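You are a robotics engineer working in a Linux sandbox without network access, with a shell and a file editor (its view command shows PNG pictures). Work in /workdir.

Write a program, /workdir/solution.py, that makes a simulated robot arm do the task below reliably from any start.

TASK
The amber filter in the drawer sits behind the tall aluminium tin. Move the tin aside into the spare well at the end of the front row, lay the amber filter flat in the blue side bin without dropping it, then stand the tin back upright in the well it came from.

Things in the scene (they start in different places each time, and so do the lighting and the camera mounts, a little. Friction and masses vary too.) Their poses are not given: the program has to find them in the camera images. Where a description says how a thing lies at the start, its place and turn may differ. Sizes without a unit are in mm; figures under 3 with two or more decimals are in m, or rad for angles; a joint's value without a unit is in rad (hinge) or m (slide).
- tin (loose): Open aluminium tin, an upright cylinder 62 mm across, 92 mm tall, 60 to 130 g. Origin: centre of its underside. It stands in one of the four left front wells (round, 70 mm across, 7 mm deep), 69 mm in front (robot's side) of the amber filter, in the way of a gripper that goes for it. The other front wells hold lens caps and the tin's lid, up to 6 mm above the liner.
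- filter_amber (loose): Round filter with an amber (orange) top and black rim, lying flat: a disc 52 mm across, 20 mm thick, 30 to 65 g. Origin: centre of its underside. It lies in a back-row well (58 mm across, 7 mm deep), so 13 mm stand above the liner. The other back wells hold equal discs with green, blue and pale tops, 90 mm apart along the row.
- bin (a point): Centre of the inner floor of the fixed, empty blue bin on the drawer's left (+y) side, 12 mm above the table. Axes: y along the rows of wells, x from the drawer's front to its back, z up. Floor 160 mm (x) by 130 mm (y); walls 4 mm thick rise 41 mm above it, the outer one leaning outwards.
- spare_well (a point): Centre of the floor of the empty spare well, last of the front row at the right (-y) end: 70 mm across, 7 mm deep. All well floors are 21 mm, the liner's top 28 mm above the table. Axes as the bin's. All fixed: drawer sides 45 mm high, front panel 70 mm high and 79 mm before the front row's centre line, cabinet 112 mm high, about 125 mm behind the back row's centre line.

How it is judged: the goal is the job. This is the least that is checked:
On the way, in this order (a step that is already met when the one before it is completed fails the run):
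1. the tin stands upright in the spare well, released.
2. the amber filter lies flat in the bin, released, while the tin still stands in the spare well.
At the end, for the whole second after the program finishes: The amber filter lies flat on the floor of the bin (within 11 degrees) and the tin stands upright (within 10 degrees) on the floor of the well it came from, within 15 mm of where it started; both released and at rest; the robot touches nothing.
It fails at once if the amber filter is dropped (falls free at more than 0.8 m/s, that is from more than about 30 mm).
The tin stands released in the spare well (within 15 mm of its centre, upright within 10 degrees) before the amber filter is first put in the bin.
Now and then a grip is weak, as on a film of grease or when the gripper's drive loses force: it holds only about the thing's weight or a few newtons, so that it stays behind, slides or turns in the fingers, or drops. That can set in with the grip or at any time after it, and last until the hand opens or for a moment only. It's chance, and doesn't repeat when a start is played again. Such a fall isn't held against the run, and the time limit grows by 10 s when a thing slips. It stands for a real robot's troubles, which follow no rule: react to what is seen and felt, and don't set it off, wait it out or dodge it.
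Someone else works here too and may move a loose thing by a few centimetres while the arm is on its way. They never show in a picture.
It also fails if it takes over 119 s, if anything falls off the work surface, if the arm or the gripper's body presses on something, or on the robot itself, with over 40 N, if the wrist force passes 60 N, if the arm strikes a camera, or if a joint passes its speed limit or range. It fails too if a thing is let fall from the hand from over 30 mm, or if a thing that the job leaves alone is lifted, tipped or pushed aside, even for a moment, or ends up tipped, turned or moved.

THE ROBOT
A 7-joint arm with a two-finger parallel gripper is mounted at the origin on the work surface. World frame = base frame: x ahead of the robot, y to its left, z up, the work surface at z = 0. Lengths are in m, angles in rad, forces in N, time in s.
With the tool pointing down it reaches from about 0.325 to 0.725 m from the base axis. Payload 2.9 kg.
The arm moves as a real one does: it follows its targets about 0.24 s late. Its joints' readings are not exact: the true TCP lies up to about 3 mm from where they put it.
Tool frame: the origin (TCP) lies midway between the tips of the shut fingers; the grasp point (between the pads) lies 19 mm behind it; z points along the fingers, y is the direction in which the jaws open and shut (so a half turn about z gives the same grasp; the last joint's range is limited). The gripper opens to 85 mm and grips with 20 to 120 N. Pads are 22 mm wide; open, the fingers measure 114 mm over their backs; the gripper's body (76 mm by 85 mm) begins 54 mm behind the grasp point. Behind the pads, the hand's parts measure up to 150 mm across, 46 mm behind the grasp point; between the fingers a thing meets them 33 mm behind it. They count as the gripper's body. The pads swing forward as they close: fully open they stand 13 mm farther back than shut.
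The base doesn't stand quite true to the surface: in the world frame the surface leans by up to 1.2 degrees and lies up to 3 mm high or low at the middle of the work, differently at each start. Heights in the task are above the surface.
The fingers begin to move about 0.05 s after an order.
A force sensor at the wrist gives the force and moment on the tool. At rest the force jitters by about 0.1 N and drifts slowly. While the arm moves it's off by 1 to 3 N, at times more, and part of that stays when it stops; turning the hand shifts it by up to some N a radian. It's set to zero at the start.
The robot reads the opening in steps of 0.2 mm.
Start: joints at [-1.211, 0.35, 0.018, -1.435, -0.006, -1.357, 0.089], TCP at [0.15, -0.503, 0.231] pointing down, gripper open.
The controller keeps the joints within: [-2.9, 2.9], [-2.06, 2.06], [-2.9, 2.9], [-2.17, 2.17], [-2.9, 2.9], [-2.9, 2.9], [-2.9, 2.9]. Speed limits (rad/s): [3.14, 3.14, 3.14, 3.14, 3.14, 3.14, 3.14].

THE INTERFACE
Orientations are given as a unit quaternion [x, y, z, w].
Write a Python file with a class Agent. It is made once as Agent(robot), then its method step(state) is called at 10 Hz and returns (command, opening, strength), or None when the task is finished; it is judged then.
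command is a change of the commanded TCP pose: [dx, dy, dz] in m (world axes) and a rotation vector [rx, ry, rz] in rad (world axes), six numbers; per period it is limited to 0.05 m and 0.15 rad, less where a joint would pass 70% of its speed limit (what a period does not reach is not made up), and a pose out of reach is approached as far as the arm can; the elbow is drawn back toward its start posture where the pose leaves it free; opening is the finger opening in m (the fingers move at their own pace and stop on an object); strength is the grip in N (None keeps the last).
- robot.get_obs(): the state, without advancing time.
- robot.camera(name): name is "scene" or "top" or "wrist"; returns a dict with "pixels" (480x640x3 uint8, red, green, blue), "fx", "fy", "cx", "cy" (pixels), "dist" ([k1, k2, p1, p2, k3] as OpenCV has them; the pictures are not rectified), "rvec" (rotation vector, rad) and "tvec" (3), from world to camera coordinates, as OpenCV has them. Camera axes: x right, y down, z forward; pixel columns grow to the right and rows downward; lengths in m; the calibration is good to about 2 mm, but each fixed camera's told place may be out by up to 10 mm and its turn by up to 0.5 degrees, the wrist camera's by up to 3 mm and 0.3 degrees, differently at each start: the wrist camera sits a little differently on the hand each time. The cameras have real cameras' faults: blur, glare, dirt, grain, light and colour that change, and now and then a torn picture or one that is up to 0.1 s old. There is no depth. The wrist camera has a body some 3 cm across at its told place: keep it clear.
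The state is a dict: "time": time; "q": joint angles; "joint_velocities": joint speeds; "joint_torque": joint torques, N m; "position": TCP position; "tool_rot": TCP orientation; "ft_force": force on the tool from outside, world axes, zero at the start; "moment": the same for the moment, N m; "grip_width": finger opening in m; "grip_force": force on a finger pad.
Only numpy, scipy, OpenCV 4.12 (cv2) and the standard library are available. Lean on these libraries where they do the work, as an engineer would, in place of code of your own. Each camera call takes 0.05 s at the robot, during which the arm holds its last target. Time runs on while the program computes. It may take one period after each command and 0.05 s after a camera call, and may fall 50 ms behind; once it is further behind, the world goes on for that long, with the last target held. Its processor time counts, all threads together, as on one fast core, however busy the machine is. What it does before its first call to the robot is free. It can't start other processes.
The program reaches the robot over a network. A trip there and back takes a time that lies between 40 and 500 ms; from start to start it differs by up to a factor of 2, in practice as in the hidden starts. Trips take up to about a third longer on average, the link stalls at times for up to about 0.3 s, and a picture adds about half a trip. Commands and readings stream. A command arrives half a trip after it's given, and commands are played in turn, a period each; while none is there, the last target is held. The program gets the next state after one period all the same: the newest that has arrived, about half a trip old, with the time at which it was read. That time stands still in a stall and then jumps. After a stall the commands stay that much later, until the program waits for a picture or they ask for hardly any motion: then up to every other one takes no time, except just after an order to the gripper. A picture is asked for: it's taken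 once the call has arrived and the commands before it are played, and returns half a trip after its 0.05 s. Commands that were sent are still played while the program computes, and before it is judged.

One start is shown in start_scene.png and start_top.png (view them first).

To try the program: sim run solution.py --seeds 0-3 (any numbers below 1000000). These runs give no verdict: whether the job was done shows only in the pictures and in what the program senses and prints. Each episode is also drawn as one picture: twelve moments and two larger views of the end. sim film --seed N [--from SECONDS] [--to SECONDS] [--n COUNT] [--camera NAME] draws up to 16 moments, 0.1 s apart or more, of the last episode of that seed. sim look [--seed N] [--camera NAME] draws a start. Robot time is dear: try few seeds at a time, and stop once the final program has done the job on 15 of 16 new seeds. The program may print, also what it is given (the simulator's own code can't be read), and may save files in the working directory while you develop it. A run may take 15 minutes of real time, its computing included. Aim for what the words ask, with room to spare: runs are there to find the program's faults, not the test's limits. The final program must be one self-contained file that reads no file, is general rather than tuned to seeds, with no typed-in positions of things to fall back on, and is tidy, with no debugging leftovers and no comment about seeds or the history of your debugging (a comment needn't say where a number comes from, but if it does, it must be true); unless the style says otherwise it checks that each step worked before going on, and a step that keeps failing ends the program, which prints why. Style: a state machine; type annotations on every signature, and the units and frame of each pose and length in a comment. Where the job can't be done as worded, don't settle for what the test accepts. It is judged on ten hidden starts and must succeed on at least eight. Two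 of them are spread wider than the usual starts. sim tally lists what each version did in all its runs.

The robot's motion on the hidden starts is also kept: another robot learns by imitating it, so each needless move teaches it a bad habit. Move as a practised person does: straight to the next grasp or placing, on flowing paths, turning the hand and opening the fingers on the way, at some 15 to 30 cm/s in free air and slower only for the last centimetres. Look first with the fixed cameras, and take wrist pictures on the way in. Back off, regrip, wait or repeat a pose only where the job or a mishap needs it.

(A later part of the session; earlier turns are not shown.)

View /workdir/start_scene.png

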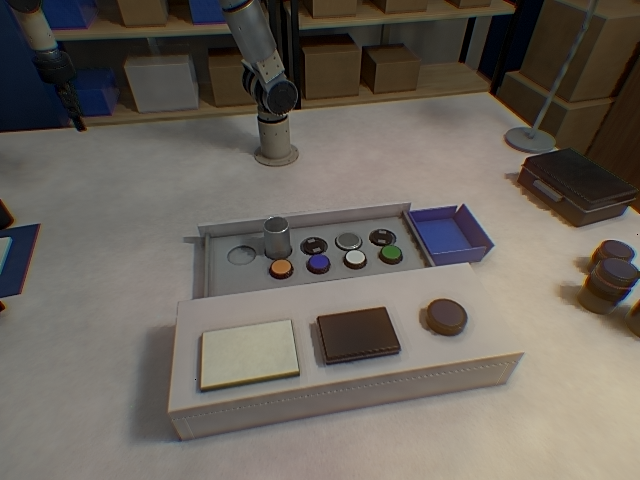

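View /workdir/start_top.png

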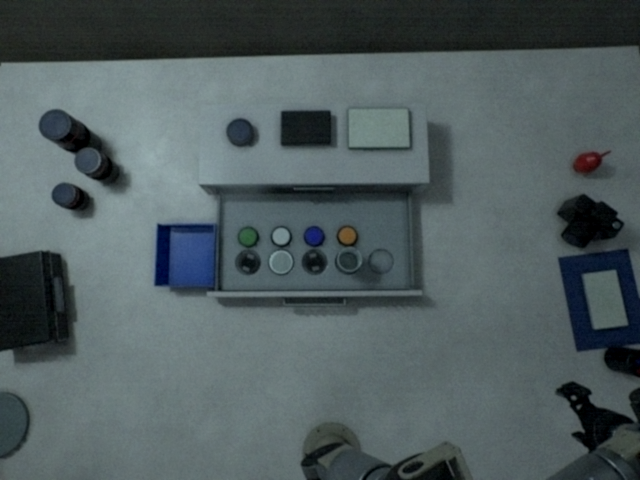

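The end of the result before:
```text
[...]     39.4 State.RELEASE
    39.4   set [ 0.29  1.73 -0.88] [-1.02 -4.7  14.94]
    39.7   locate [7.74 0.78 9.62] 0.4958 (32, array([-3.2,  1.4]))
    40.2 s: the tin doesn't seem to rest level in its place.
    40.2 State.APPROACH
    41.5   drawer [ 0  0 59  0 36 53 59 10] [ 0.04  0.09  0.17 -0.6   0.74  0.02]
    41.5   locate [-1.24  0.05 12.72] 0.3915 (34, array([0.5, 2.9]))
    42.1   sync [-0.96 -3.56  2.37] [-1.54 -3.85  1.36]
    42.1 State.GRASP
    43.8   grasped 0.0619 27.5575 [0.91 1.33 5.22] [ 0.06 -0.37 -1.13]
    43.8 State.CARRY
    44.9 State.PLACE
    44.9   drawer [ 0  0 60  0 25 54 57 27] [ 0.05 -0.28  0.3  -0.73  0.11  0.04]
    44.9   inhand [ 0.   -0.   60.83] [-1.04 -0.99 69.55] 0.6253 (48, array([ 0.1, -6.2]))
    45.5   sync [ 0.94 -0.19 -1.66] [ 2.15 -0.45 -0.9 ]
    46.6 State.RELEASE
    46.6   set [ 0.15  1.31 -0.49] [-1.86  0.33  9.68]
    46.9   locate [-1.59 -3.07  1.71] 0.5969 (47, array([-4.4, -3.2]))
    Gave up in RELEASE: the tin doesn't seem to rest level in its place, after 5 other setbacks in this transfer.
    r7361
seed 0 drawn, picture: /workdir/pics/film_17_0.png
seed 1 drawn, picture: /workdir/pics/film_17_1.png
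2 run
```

```bash
cd /workdir; cat > v5.py <<'E'
import pickle,cv2,numpy as np,sys
np.set_printoptions(precision=1,suppress=True,linewidth=150)
tr,pics=pickle.load(open(f'data/{sys.argv[1]}.pkl','rb'))
a,b=float(sys.argv[2]),float(sys.argv[3])
for st,p,o in tr:
    if a<=st['time']<=b: print('%.2f'%st['time'],p*1000,st['position']*1000,st['ft_force'],'%.1f %.1f %.0f'%(st['grip_width']*1000,st['grip_force'],o*1000))
E
python3 v5.py r7361 2.5 11; python3 - <<'E'
import pickle,cv2,numpy as np
ims=[]
for r in('r7550','r7361'):
    tr,pics=pickle.load(open(f'/workdir/data/{r}.pkl','rb'))
    ims.append(np.vstack([cv2.resize(p[1]['pixels'][120:440,120:520],None,fx=2,fy=2,interpolation=cv2.INTER_CUBIC) for p in pics[2:5]]))
cv2.imwrite('/workdir/w.png',np.hstack(ims)[...,::-1])
E
```

View /workdir/w.png

```text
2.54 [ 409.2 -242.   174. ] [ 281.  -374.6  204.8] [0.2 0.9 0.2] 85.0 0.0 85
2.65 [ 427.9 -223.4  170.1] [ 301.  -354.6  200.5] [1.  0.8 0.9] 85.0 0.0 85
2.73 [ 446.5 -204.9  166.2] [ 316.5 -339.2  197.3] [ 0.4 -0.2  1. ] 85.0 0.0 85
2.82 [ 465.1 -186.3  162.3] [ 331.9 -323.7  194.1] [0.  0.  1.1] 85.0 0.0 85
2.93 [ 483.7 -167.8  158.4] [ 353.5 -302.3  191.3] [0.  0.6 0.8] 85.0 0.0 85
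3.00 [ 502.3 -149.2  154.5] [ 365.9 -289.9  190. ] [-0.4  0.2  0. ] 85.0 0.0 85
3.10 [ 520.9 -130.7  150.6] [ 384.1 -271.3  186.3] [ 0.8  0.2 -0.2] 85.0 0.0 85
3.25 [ 539.6 -112.1  146.7] [ 408.5 -242.   178.1] [ 1.   1.9 -1.3] 85.0 0.0 85
3.35 [558.2 -93.6 142.8] [ 426.3 -223.9  174.1] [-0.5 -0.  -0.6] 85.0 0.0 85
3.42 [575.2 -76.6 139.2] [ 438.2 -212.3  171.6] [1.9 1.  1. ] 85.0 0.0 85
3.52 [587.7 -64.2 136.6] [ 455.8 -195.6  167.8] [-1.4  0.8  0.3] 85.0 0.0 85
3.65 [593.9 -58.1 135.3] [ 480.6 -171.8  162.7] [ 0.9  1.2 -1.6] 85.0 0.0 85
3.75 [595.4 -56.5 135. ] [ 500.1 -153.6  159. ] [ 2.4  1.3 -0.1] 85.0 0.0 85
3.85 [595.4 -56.5 135. ] [ 519.  -135.5  155.3] [ 1.1  1.7 -1.1] 85.0 0.0 85
3.96 [595.4 -56.5 135. ] [ 538.6 -116.4  151.3] [-0.3  1.3 -2.1] 85.0 0.0 85
3.99 [594.6 -64.5 137.6] [ 544.5 -110.5  150.1] [-0.6  1.6 -0.3] 85.0 0.0 85
4.70 [596.7 -65.2 134. ] [594.3 -66.6 138.1] [ 0.3 -0.  -0.1] 85.0 0.0 85
4.82 [600.2 -66.3 126.5] [595.1 -61.9 137.9] [ 0.6  1.5 -0.1] 85.0 0.0 85
4.92 [603.8 -67.5 115.4] [595.6 -58.7 137.8] [ 0.4  1.6 -0.1] 85.0 0.0 85
5.02 [605.8 -68.1 103.1] [595.9 -56.4 137.8] [0.4 1.1 0.3] 85.0 0.0 85
5.12 [606.2 -68.2  92.4] [596.1 -55.  137.5] [0.7 2.  0.2] 85.0 0.0 85
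5.22 [606.1 -68.2  85.2] [596.5 -56.9 136.5] [0.5 1.8 0.3] 85.0 0.0 85
5.31 [606.1 -68.1  81.7] [598.1 -58.  134.1] [0.1 1.5 0.4] 85.0 0.0 85
5.42 [606.1 -68.1  80.4] [600.9 -59.3 128.1] [ 0.5  1.2 -0.3] 85.0 0.0 85
5.48 [606.1 -68.1  80. ] [602.7 -60.2 122.9] [0.5 1.5 0.4] 85.0 0.0 85
5.58 [606.1 -68.1  80. ] [605.1 -61.2 113.3] [ 1.1  1.6 -0.1] 85.0 0.0 85
5.71 [606.1 -68.1  80. ] [607.8 -62.4 102.3] [ 0.2  1.2 -1. ] 85.0 0.0 0
5.81 [606.1 -68.1  80. ] [610.1 -63.4  96.1] [ 0.4  1.2 -0.1] 85.0 0.0 0
5.92 [606.1 -68.1  80. ] [609.9 -64.2  89. ] [ 0.1  1.7 -0.7] 85.0 0.0 0
6.03 [606.1 -68.1  80. ] [609.2 -64.7  84.5] [ 0.6  1.3 -0.1] 85.0 0.0 0
6.10 [606.1 -68.1  80. ] [608.8 -64.9  82.5] [0.5 1.5 0. ] 85.0 0.0 0
6.20 [606.1 -68.1  80. ] [608.6 -63.9  80.9] [0.4 1.7 0.1] 80.5 0.0 0
6.32 [606.1 -68.1  80. ] [608.4 -64.4  80.3] [ 0.4 -0.1  2.4] 64.7 1.6 0
6.39 [606.1 -68.1  81.2] [608.6 -65.6  80.6] [ 1.4 -0.2 10.8] 62.3 27.3 0
6.49 [606.1 -68.2  85.7] [608.6 -65.5  80.6] [ 1.2 -0.7 10.4] 62.3 27.2 0
6.59 [606.2 -68.2  94.8] [608.6 -65.5  80.6] [ 1.1 -0.6 11.3] 62.3 27.3 0
6.70 [606.5 -70.2 106.2] [608.6 -65.5  80.6] [ 1.2 -0.6 11.2] 62.3 27.3 0
6.82 [607.4 -77.8 115.3] [608.5 -65.5  80.6] [ 1.2 -0.6 11.1] 62.3 27.3 0
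6.92 [609.  -92.9 119.7] [608.6 -65.5  80.6] [ 1.1 -0.6 10.8] 62.3 27.3 0
7.00 [ 611.2 -113.6  120.7] [608.6 -65.5  80.6] [ 1.2 -0.7  9. ] 62.3 27.1 0
7.11 [ 613.4 -134.4  120.6] [608.5 -65.4  80.8] [ 1.4 -0.8  2.1] 62.3 26.8 0
7.21 [ 615.  -149.5  120.5] [607.2 -65.5  82.5] [ 1.7 -2.5 -2.5] 62.3 27.7 0
7.32 [ 615.8 -157.   120.4] [607.1 -64.9  88.3] [ 2.3 -2.3 -1.6] 62.3 27.9 0
7.39 [ 616.  -158.9  120.4] [606.  -60.   95.1] [-1.   0.5 -1.5] 62.3 28.0 0
7.50 [ 616.  -158.9  120.4] [611.  -57.1 105.9] [0.6 5.5 0.2] 62.3 28.0 0
7.61 [ 616.  -158.9  120.4] [612.8 -76.8 114.1] [ 0.   1.2 -2. ] 62.3 28.0 0
7.71 [ 616.  -158.9  120.4] [614.2 -98.7 121.2] [0.6 0.9 0.3] 62.3 28.0 0
7.79 [ 619.5 -148.1  118.7] [ 615.4 -115.8  122.1] [-0.3  0.5  0.5] 62.3 28.0 0
8.51 [ 619.9 -150.3  114.5] [ 618.5 -151.2  119.8] [ 0.7  1.  -0.9] 62.3 28.0 0
8.58 [ 620.6 -154.2  106.9] [ 618.1 -152.9  119.7] [ 0.6  1.7 -1.1] 62.3 28.0 0
8.66 [ 621.2 -158.1   98.1] [ 617.7 -154.6  119.7] [ 0.2  1.5 -1.1] 62.3 28.0 0
8.79 [ 621.6 -160.3   90.9] [ 617.3 -155.6  119.7] [ 0.9  1.5 -0.9] 62.3 28.0 0
8.89 [ 621.7 -160.8   86. ] [ 617.5 -154.9  119.7] [ 0.6  1.1 -0.8] 62.3 28.0 0
8.99 [ 621.6 -160.8   82.9] [ 619.3 -155.8  119.7] [ 0.8  1.2 -0.2] 62.3 28.0 0
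9.08 [ 621.6 -160.8   81.3] [ 620.5 -156.9  115. ] [ 0.9  0.7 -0.9] 62.3 28.0 0
9.18 [ 621.6 -160.8   80.9] [ 619.  -157.   106.5] [ 0.3  1.9 -1. ] 62.3 28.0 0
9.31 [ 621.6 -160.8   80.9] [ 619.5 -160.3   97.4] [ 0.8  1.5 -1.1] 62.3 28.0 0
9.38 [ 621.6 -160.8   80.9] [ 619.6 -161.8   92.9] [-0.2  1.2 -1.1] 62.3 28.0 0
9.52 [ 621.6 -160.8   80.9] [ 619.9 -164.2   87.9] [ 0.3  1.4 -0.8] 62.3 28.0 85
9.60 [ 621.6 -160.8   80.9] [ 620.9 -164.3   86.9] [-0.1  2.9  5.2] 62.3 28.4 85
9.70 [ 621.6 -160.8   80.9] [ 622.2 -162.8   86. ] [0.6 2.3 6.7] 62.3 28.6 85
9.80 [ 621.6 -160.8   82. ] [ 622.6 -162.    85.7] [-2.4  2.2 12.6] 62.3 29.0 85
10.57 [ 621.7 -160.8   86.4] [ 620.6 -165.4   81.7] [ 0.6  1.6 -0.1] 85.0 0.0 85
10.66 [ 621.8 -160.9   95.1] [ 620.4 -165.9   81.3] [0.5 1.4 0.1] 85.0 0.0 85
10.70 [ 621.9 -160.9  107. ] [ 620.3 -166.1   81.2] [0.6 1.4 0.2] 85.0 0.0 85
10.77 [ 622.  -161.   119.9] [ 620.2 -166.4   81. ] [ 0.6  1.5 -0. ] 85.0 0.0 85
10.95 [ 621.6 -161.5  131.3] [ 620.  -167.    80.9] [0.8 1.6 0.2] 85.0 0.0 85
```

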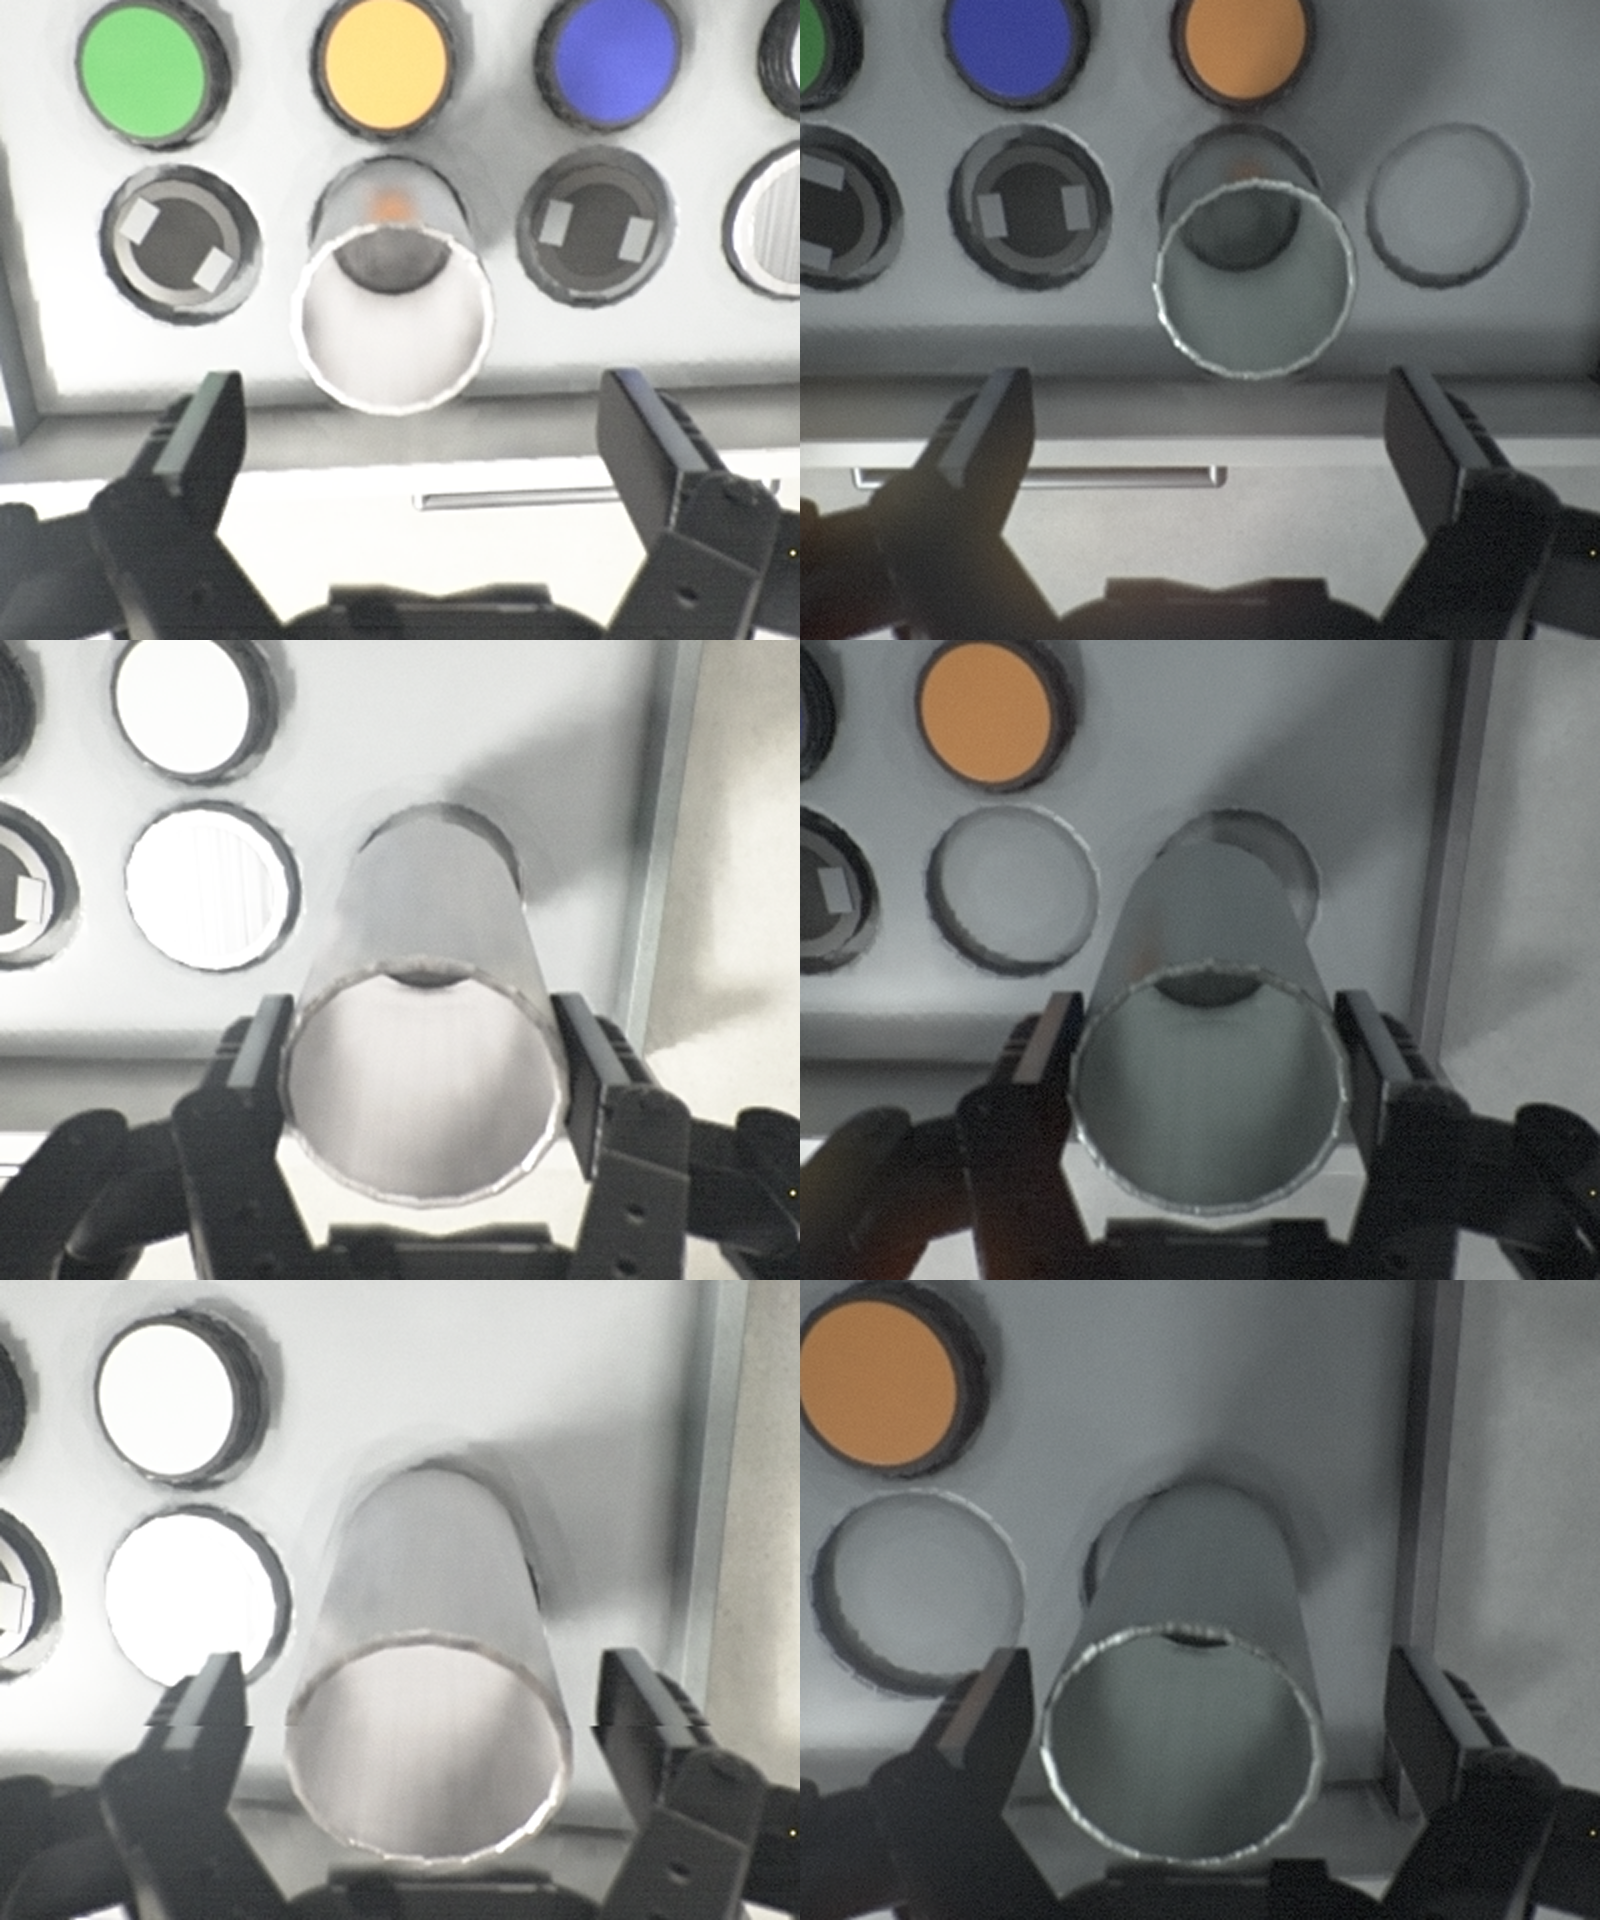

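```bash
cd /workdir; python3 - <<'E'
import pickle,numpy as np
from scipy.spatial.transform import Rotation as R
np.set_printoptions(precision=1,suppress=True,linewidth=170)
for r,a,b in(('r7361',6.7,9.9),('r7550',3.3,11)):
  tr,pics=pickle.load(open(f'/workdir/data/{r}.pkl','rb'))
  q0=None
  for st,p,o in tr:
    if a<=st['time']<=b:
        if q0 is None:q0=st['q']
        print('%.2f'%st['time'],p*1000,st['position']*1000,(st['q']-q0)*1000,st['joint_torque'][[0,2,4]],(R.from_quat(st['tool_rot'])*R.from_rotvec([np.pi,0,0])).as_rotvec(degrees=True))
E
python3 -c "import matplotlib"
```

```text
6.70 [606.5 -70.2 106.2] [608.6 -65.5  80.6] [0. 0. 0. 0. 0. 0. 0.] [ 3.6 -1.6  1.5] [0.3 0.1 7. ]
6.82 [607.4 -77.8 115.3] [608.5 -65.5  80.6] [ 4.4  0.8 -6.8  1.7  4.3  0.  -3.1] [ 3.6 -1.7  1.5] [0.3 0.1 7. ]
6.92 [609.  -92.9 119.7] [608.6 -65.5  80.6] [  8.    1.5 -12.3   3.    7.8   0.1  -5.6] [ 3.6 -1.7  1.5] [0.3 0.1 7. ]
7.00 [ 611.2 -113.6  120.7] [608.6 -65.5  80.6] [ 10.9   1.9 -16.7   4.1  10.7   0.1  -7.7] [ 3.7 -1.7  1.5] [0.3 0.1 7. ]
7.11 [ 613.4 -134.4  120.6] [608.5 -65.4  80.8] [ 14.1   2.4 -22.    5.5  14.7  -0.4 -10.8] [ 3.9 -1.6  1.4] [0.3 0.1 7. ]
7.21 [ 615.  -149.5  120.5] [607.2 -65.5  82.5] [ 16.3   2.6 -26.3  11.3  19.9 -11.3 -13.5] [ 5.1 -0.9  1.8] [0.4 0.5 6.9]
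7.32 [ 615.8 -157.   120.4] [607.1 -64.9  88.3] [ 17.7   0.2 -29.1  24.6  27.5 -31.  -16.5] [ 4.1 -1.3  1.3] [0.7 0.7 6.8]
7.39 [ 616.  -158.9  120.4] [606.  -60.   95.1] [ 19.4  -5.7 -27.4  35.3  40.2 -52.6 -16.5] [-2.5 -2.6  0.6] [1.3 1.  6.6]
7.50 [ 616.  -158.9  120.4] [611.  -57.1 105.9] [ 22.6 -11.9 -24.8  55.4  42.7 -70.  -32.4] [-12.2  -8.   -0.3] [1.4 0.5 7.7]
7.61 [ 616.  -158.9  120.4] [612.8 -76.8 114.1] [ -0.2 -12.2 -33.   77.3  42.3 -87.8 -57.3] [-2.3 -2.8 -0. ] [1.1 0.2 7.3]
7.71 [ 616.  -158.9  120.4] [614.2 -98.7 121.2] [ -28.4   -9.7  -39.3  100.9   42.3 -104.9  -85.5] [-2.1 -2.7 -0.1] [0.8 0.  6.9]
7.79 [ 619.5 -148.1  118.7] [ 615.4 -115.8  122.1] [ -51.9   -0.3  -42.3  119.2   42.3 -113.9 -109. ] [-2.  -3.  -0.3] [0.8 0.  6.7]
8.51 [ 619.9 -150.3  114.5] [ 618.5 -151.2  119.8] [ -92.8   32.3  -58.   168.8   46.3 -134.5 -170.2] [-2.1 -3.1  0.6] [0.7 0.3 6.8]
8.58 [ 620.6 -154.2  106.9] [ 618.1 -152.9  119.7] [ -95.4   32.4  -58.7  169.    47.2 -134.5 -170.5] [-2.1 -3.2  0.6] [0.8 0.3 6.6]
8.66 [ 621.2 -158.1   98.1] [ 617.7 -154.6  119.7] [ -98.    32.5  -59.1  169.2   47.4 -134.6 -170.7] [-1.9 -3.2  0.6] [0.8 0.3 6.4]
8.79 [ 621.6 -160.3   90.9] [ 617.3 -155.6  119.7] [ -98.9   32.6  -59.8  169.3   47.4 -134.9 -170.8] [ 1.2 -2.9  0.6] [0.7 0.3 6.3]
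8.89 [ 621.7 -160.8   86. ] [ 617.5 -154.9  119.7] [ -97.4   32.6  -60.3  169.3   47.4 -134.9 -170.7] [ 2.1 -3.4  0.7] [0.7 0.3 6.4]
8.99 [ 621.6 -160.8   82.9] [ 619.3 -155.8  119.7] [ -95.2   32.5  -64.   168.7   47.4 -126.9 -170.7] [ 2.4 -3.4  0.4] [ 0.5 -0.1  6.4]
9.08 [ 621.6 -160.8   81.3] [ 620.5 -156.9  115. ] [ -91.4   32.6  -71.1  155.3   47.4 -102.3 -169.6] [ 3.2 -3.1 -0.7] [ 0.2 -0.6  6.2]
9.18 [ 621.6 -160.8   80.9] [ 619.  -157.   106.5] [ -83.9   32.2  -82.2  130.1   47.5  -69.6 -165.5] [ 2.2 -3.6 -2.3] [-0.2 -0.9  6.1]
9.31 [ 621.6 -160.8   80.9] [ 619.5 -160.3   97.4] [ -74.    29.2  -98.2   96.2   41.3  -15.7 -159. ] [ 2.2 -3.5 -2.1] [-1.3 -2.   5.9]
9.38 [ 621.6 -160.8   80.9] [ 619.6 -161.8   92.9] [ -69.3   28.2 -105.8   80.    38.5    9.9 -155.8] [ 2.2 -3.7 -2.1] [-1.7 -2.5  5.8]
9.52 [ 621.6 -160.8   80.9] [ 619.9 -164.2   87.9] [ -63.3   26.4 -115.3   59.6   33.1   43.3 -151.8] [ 2.3 -3.7 -2.1] [-2.4 -3.2  5.7]
9.60 [ 621.6 -160.8   80.9] [ 620.9 -164.3   86.9] [ -59.4   24.6 -119.2   52.5   31.1   56.5 -143.4] [ 2.1 -3.8 -2.1] [-2.7 -3.6  5.4]
9.70 [ 621.6 -160.8   80.9] [ 622.2 -162.8   86. ] [ -52.6   23.7 -123.1   47.1   29.1   67.5 -143.9] [ 2.1 -3.7 -1.6] [-3.  -3.9  5.7]
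9.80 [ 621.6 -160.8   82. ] [ 622.6 -162.    85.7] [ -48.1   23.4 -126.4   44.6   28.3   72.  -143.8] [ 1.9 -3.  -1.1] [-3.2 -4.1  5.8]
3.33 [445.7 -31.8 146.4] [ 341.5 -199.3  180.1] [0. 0. 0. 0. 0. 0. 0.] [ 2.2  2.4 -2.1] [ -0.1  -0.4 -36.3]
3.45 [459.6  -9.5 142.6] [ 358.9 -171.7  177.4] [59.6  1.2 25.4 -7.1 -4.1 12.7 27.5] [ 1.9  2.3 -2.1] [ -0.2  -0.7 -32.9]
3.55 [472.4  11.  139.1] [ 371.9 -150.4  174.2] [104.1   8.2  44.5  -8.6  -7.7  22.2  47.8] [ 0.9  1.4 -2.3] [ -0.2  -0.8 -30.4]
3.65 [481.7  25.8 136.6] [ 381.4 -133.7  171.1] [140.   16.7  58.6  -8.6 -12.8  29.2  64.6] [ 2.3  2.7 -2. ] [ -0.2  -0.7 -28.3]
3.69 [486.4  33.3 135.3] [ 385.2 -126.3  169.3] [155.7  21.4  64.7  -8.6 -15.2  32.2  71.8] [ 2.3  2.6 -2. ] [ -0.2  -0.7 -27.4]
3.78 [487.5  35.1 135. ] [ 393.3 -108.6  164.8] [192.4  34.9  78.6  -7.1 -21.4  36.8  88.3] [ 2.3  2.7 -2.1] [ -0.3  -0.3 -25.3]
3.92 [487.5  35.1 135. ] [410.9 -79.8 159.7] [253.3  62.6 100.6   8.9 -34.8  44.4 114.2] [ 2.1  2.5 -2. ] [ -0.3  -0.2 -21.7]
4.04 [487.5  35.1 135. ] [426.8 -54.8 155.5] [304.9  91.1 118.   29.2 -48.6  50.2 134.3] [ 2.1  2.6 -2.1] [ -0.4  -0.2 -18.7]
4.12 [482.9  30.7 140. ] [437.1 -38.6 152.8] [337.7 111.6 128.2  45.2 -58.5  52.9 146. ] [ 2.   2.5 -2.1] [ -0.4  -0.3 -16.6]
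4.88 [482.4  31.3 136.3] [483.9  30.7 140.7] [512.  222.8 112.7 150.8 -97.1  59.3 170.2] [ 1.9 -2.3  0.2] [-0.3 -0.7 -8.3]
4.99 [481.5  32.3 128.7] [484.3  30.7 140.6] [514.6 223.9 109.7 152.2 -96.7  59.3 169.4] [ 1.9 -2.3  0.6] [-0.3 -0.7 -8.3]
5.09 [480.4  33.7 117.5] [484.2  30.9 140.5] [515.7 224.3 108.  152.7 -95.   59.3 169.1] [ 1.9 -2.3  0.6] [-0.2 -0.7 -8.4]
5.19 [479.5  35.  105. ] [484.2  30.9 140.4] [516.2 224.5 106.9 153.  -94.2  59.3 168.9] [ 2.  -2.3  0.6] [-0.2 -0.7 -8.4]
5.25 [479.   36.   94.4] [484.2  30.8 140.4] [516.4 224.6 106.3 153.1 -93.9  59.3 168.9] [ 2.  -2.   0.6] [-0.2 -0.7 -8.5]
5.33 [478.7  36.6  87.3] [484.2  30.7 140.4] [517.  224.8 105.2 153.4 -93.2  59.3 168.4] [ 2.  -2.4  0.6] [-0.1 -0.6 -8.5]
5.51 [478.5  36.9  83.7] [484.   31.7 138.8] [522.  229.7  95.6 157.1 -82.1  59.3 155.1] [ 1.6 -2.6  0.6] [ 0.3 -0.4 -8.3]
5.54 [478.4  37.1  82.4] [484.   32.  137.9] [522.3 232.1  93.2 158.4 -77.5  59.3 149.2] [ 1.6 -2.6  0.7] [ 0.5 -0.2 -8.2]
5.64 [478.4  37.1  82.1] [483.1  33.3 133.3] [521.9 242.9  85.2 162.6 -58.7  59.3 124.8] [-2.9 -2.5  0.7] [ 1.4  0.4 -7.8]
5.79 [478.4  37.1  82.1] [481.2  35.3 121. ] [516.8 268.2  74.2 165.4 -25.3  66.5  80.3] [-2.4 -2.4  0.7] [ 3.   1.7 -7.1]
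5.83 [478.4  37.1  82.1] [481.3  35.6 117.7] [516.  274.5  71.2 165.4 -18.8  70.8  71.7] [-2.3 -2.3  0.7] [ 3.4  1.9 -7. ]
5.92 [478.4  37.1  82.1] [482.6  35.6 109.5] [515.6 290.8  61.9 165.4  -5.   85.4  53. ] [ 1.  -2.4  0.7] [ 4.1  2.2 -6.9]
6.09 [478.4  37.1  82.1] [482.1  34.8  94.7] [520.6 314.4  45.  156.4   9.1 114.1  34.2] [ 2.4 -2.2  0.8] [ 4.8  2.5 -6.9]
6.22 [478.4  37.1  82.1] [480.9  36.   87.8] [530.8 324.5  33.3 150.6  14.8 127.9  27.4] [ 2.1 -2.4  0.8] [ 5.   2.7 -6.8]
6.25 [478.4  37.1  82.1] [480.6  36.5  86.6] [534.2 326.3  30.2 149.7  16.2 130.5  25.9] [ 2.1 -2.4  0.8] [ 5.   2.8 -6.8]
6.34 [478.4  37.1  82.1] [480.1  38.2  84.3] [544.1 330.1  21.7 148.6  19.6 135.3  22.3] [ 2.1 -2.5  0.8] [ 5.   2.8 -6.6]
6.52 [478.4  37.1  82.1] [479.4  41.4  82.2] [557.8 334.1  11.4 148.5  25.7 138.9  16.3] [ 1.8 -2.6  1. ] [ 5.1  2.9 -6.2]
6.61 [478.4  37.1  83. ] [479.   40.   82.6] [563.3 333.9   2.9 149.6  26.4 137.3  16.5] [ 2.3 -2.6  1.3] [ 5.   2.9 -6.4]
6.67 [478.4  37.   86.5] [479.   40.1  82.6] [568.5 333.8  -2.7 149.7  27.4 138.5  15.9] [ 1.4 -3.2  1.3] [ 4.9  2.9 -6.4]
6.77 [478.4  36.9  93.6] [479.   40.   82.6] [574.3 334.5 -10.2 150.9  30.5 138.8  13.1] [ 1.7 -2.9  1.3] [ 4.9  2.8 -6.4]
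6.89 [478.4  36.7 103.4] [479.   40.   82.6] [582.  335.7 -20.  152.9  34.5 138.7   9.4] [ 1.8 -2.8  1.2] [ 4.9  2.8 -6.4]
7.00 [478.1  34.3 113.2] [479.1  40.   82.6] [587.6 336.6 -27.2 154.4  37.5 138.4   6.6] [ 1.8 -2.9  1.2] [ 4.9  2.8 -6.4]
7.12 [477.1  25.2 120.1] [479.1  40.   82.6] [593.4 337.6 -34.6 156.   40.6 138.2   3.8] [ 1.8 -2.9  1.2] [ 4.9  2.8 -6.4]
7.22 [475.1   7.3 123.4] [479.1  40.   82.6] [598.5 338.3 -41.  157.4  43.3 138.    1.3] [ 1.8 -2.9  1.2] [ 4.9  2.8 -6.4]
7.28 [472.3 -17.4 123.9] [479.1  40.   82.7] [601.3 338.7 -44.8 158.   45.  138.   -0.2] [ 1.9 -2.8  1.2] [ 4.9  2.8 -6.4]
7.38 [469.3 -44.2 123.4] [479.   39.9  82.8] [606.  339.1 -51.2 159.2  48.3 137.7  -3.6] [ 2.1 -2.6  1.2] [ 5.   2.8 -6.4]
7.50 [466.3 -71.1 123. ] [476.4  39.9  84.3] [610.8 339.3 -59.5 164.4  56.1 123.4  -7.3] [ 2.2 -2.7  0.8] [ 5.1  3.4 -6.6]
7.58 [463.2 -97.9 122.5] [476.7  39.6  89.5] [614.3 334.5 -64.9 173.1  59.1 108.8 -10. ] [ 2.  -3.   0.7] [ 5.1  3.4 -6.5]
7.70 [ 460.2 -124.8  122. ] [478.1  37.6 100.7] [616.4 320.7 -72.8 187.1  62.4  85.7 -16. ] [ 0.6 -3.6  0.7] [ 5.   3.2 -6.5]
7.80 [ 457.2 -151.7  121.6] [478.2  33.  109.6] [614.8 308.6 -81.4 196.   64.7  67.6 -28.2] [-4.4 -4.4  0.6] [ 5.   3.  -6.3]
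7.84 [ 454.2 -178.5  121.1] [478.   29.4 112.7] [611.6 304.1 -85.8 198.5  65.4  61.6 -36.3] [-4.4 -4.4  0.6] [ 4.9  2.9 -6.3]
7.94 [ 451.4 -203.1  120.7] [476.9  15.  117.9] [595.7 295.3 -99.9 201.   65.7  51.7 -64.6] [-3.8 -4.   0.6] [ 4.7  2.6 -6.3]
8.12 [ 449.4 -221.   120.4] [474.1 -21.9 121.8] [ 549.3  288.1 -130.4  201.    65.7   47.3 -138.1] [-3.1 -3.7 -0.2] [ 4.3  2.1 -6.4]
8.22 [ 448.4 -230.   120.3] [471.2 -46.2 122.3] [ 516.3  287.8 -148.8  200.9   65.7   47.3 -187.9] [-2.8 -3.7 -1.1] [ 4.   1.9 -6.4]
8.29 [ 448.2 -232.2  120.2] [468.2 -65.  122.7] [ 489.8  287.8 -162.4  201.    65.7   47.2 -226.8] [-2.7 -3.6 -1.9] [ 3.8  1.8 -6.5]
8.42 [ 448.2 -232.2  120.2] [464.8 -97.8 124.6] [ 443.2  289.  -183.6  207.    63.2   49.3 -292.6] [-2.7 -3.7 -1.9] [ 3.4  1.2 -6.4]
8.52 [ 448.2 -232.2  120.2] [ 462.  -124.3  124.7] [ 404.3  295.8 -199.   215.5   60.7   51.8 -345.6] [-2.7 -3.8 -2. ] [ 3.   0.9 -6.4]
8.61 [ 448.2 -232.2  120.2] [ 459.4 -148.6  124.4] [ 367.8  304.7 -211.5  226.2   58.3   53.8 -393.3] [-2.4 -3.7 -2. ] [ 2.6  0.6 -6.4]
8.70 [ 450.4 -228.8  119. ] [ 456.8 -171.9  124. ] [ 332.2  314.9 -222.3  238.8   56.1   55.4 -437.9] [-2.1 -3.6 -1.9] [ 2.2  0.3 -6.4]
9.53 [ 451.9 -229.2  115.5] [ 449.8 -229.4  119.8] [ 244.   352.4 -241.9  278.1   45.    61.9 -537.9] [-2.4 -4.1 -2.1] [ 1.2 -0.  -6.4]
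9.62 [ 454.5 -229.8  109.2] [ 449.5 -230.1  119.7] [ 242.9  352.6 -242.1  278.2   45.    62.  -537.9] [-2.4 -4.1 -2.2] [ 1.2 -0.  -6.5]
9.73 [ 457.1 -230.4  101.6] [ 449.3 -230.5  119.7] [ 242.1  352.7 -242.2  278.2   45.    62.  -537.9] [-2.5 -4.2 -2.3] [ 1.1 -0.  -6.6]
9.84 [ 458.6 -230.7   95. ] [ 449.2 -230.8  119.7] [ 241.9  352.7 -242.2  278.2   44.3   62.1 -537.9] [-2.6 -4.2 -2. ] [ 1.1 -0.  -6.6]
9.94 [ 459.  -230.7   90.3] [ 449.3 -231.2  119.7] [ 241.1  352.7 -242.2  278.2   44.3   62.9 -538.9] [-2.8 -3.7 -1.4] [ 1.1 -0.  -6.5]
10.03 [ 459.  -230.7   87.2] [ 449.9 -233.   119.7] [ 237.8  352.7 -242.2  278.2   45.3   67.4 -543.9] [-3.3 -1.7  0.7] [ 1.1 -0.3 -6.5]
10.08 [ 459.  -230.6   85.6] [ 451.  -233.9  119.4] [ 233.5  352.7 -242.2  278.2   51.9   72.5 -550.1] [-3.4  0.8  0.6] [ 1.3 -0.7 -6.5]
10.16 [ 459.  -230.6   85.2] [ 452.5 -234.5  117.3] [ 222.4  352.6 -240.   274.    68.9   86.2 -566.1] [-3.   1.2  0.8] [ 1.9 -1.6 -6.6]
10.32 [ 459.  -230.6   85.2] [ 453.4 -233.8  108.2] [ 184.4  352.7 -228.1  252.5  123.2  124.7 -621.5] [-2.3  1.4  0.8] [ 4.1 -3.7 -6.7]
10.44 [ 459.  -230.6   85.2] [ 455.5 -235.   102. ] [ 154.6  353.3 -218.7  236.6  164.1  159.  -664.9] [-2.   1.7  0.9] [ 5.4 -5.6 -6.8]
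10.54 [ 459.  -230.6   85.2] [ 456.3 -235.7   96.5] [ 137.7  356.6 -212.7  225.8  186.4  180.8 -687.7] [-2.   1.6  0.9] [ 6.1 -6.6 -7. ]
10.64 [ 459.  -230.6   85.2] [ 456.3 -236.3   91.9] [ 127.1  360.4 -208.7  218.   198.9  195.7 -700.7] [-2.   1.7  0.9] [ 6.5 -7.1 -7.2]
10.72 [ 459.  -230.6   85.2] [ 456.3 -236.3   89.2] [ 122.7  363.1 -206.7  213.8  204.6  203.8 -706.7] [-2.   1.7  0.9] [ 6.7 -7.3 -7.2]
10.80 [ 459.  -230.6   86.3] [ 456.7 -235.6   87.6] [ 122.   364.6 -205.6  211.4  207.4  208.5 -709.7] [-1.6  1.6  0.9] [ 6.8 -7.4 -7.2]
Traceback (most recent call last):
  File "<string>", line 1, in <module>
    import matplotlib
ModuleNotFoundError: No module named 'matplotlib'
```

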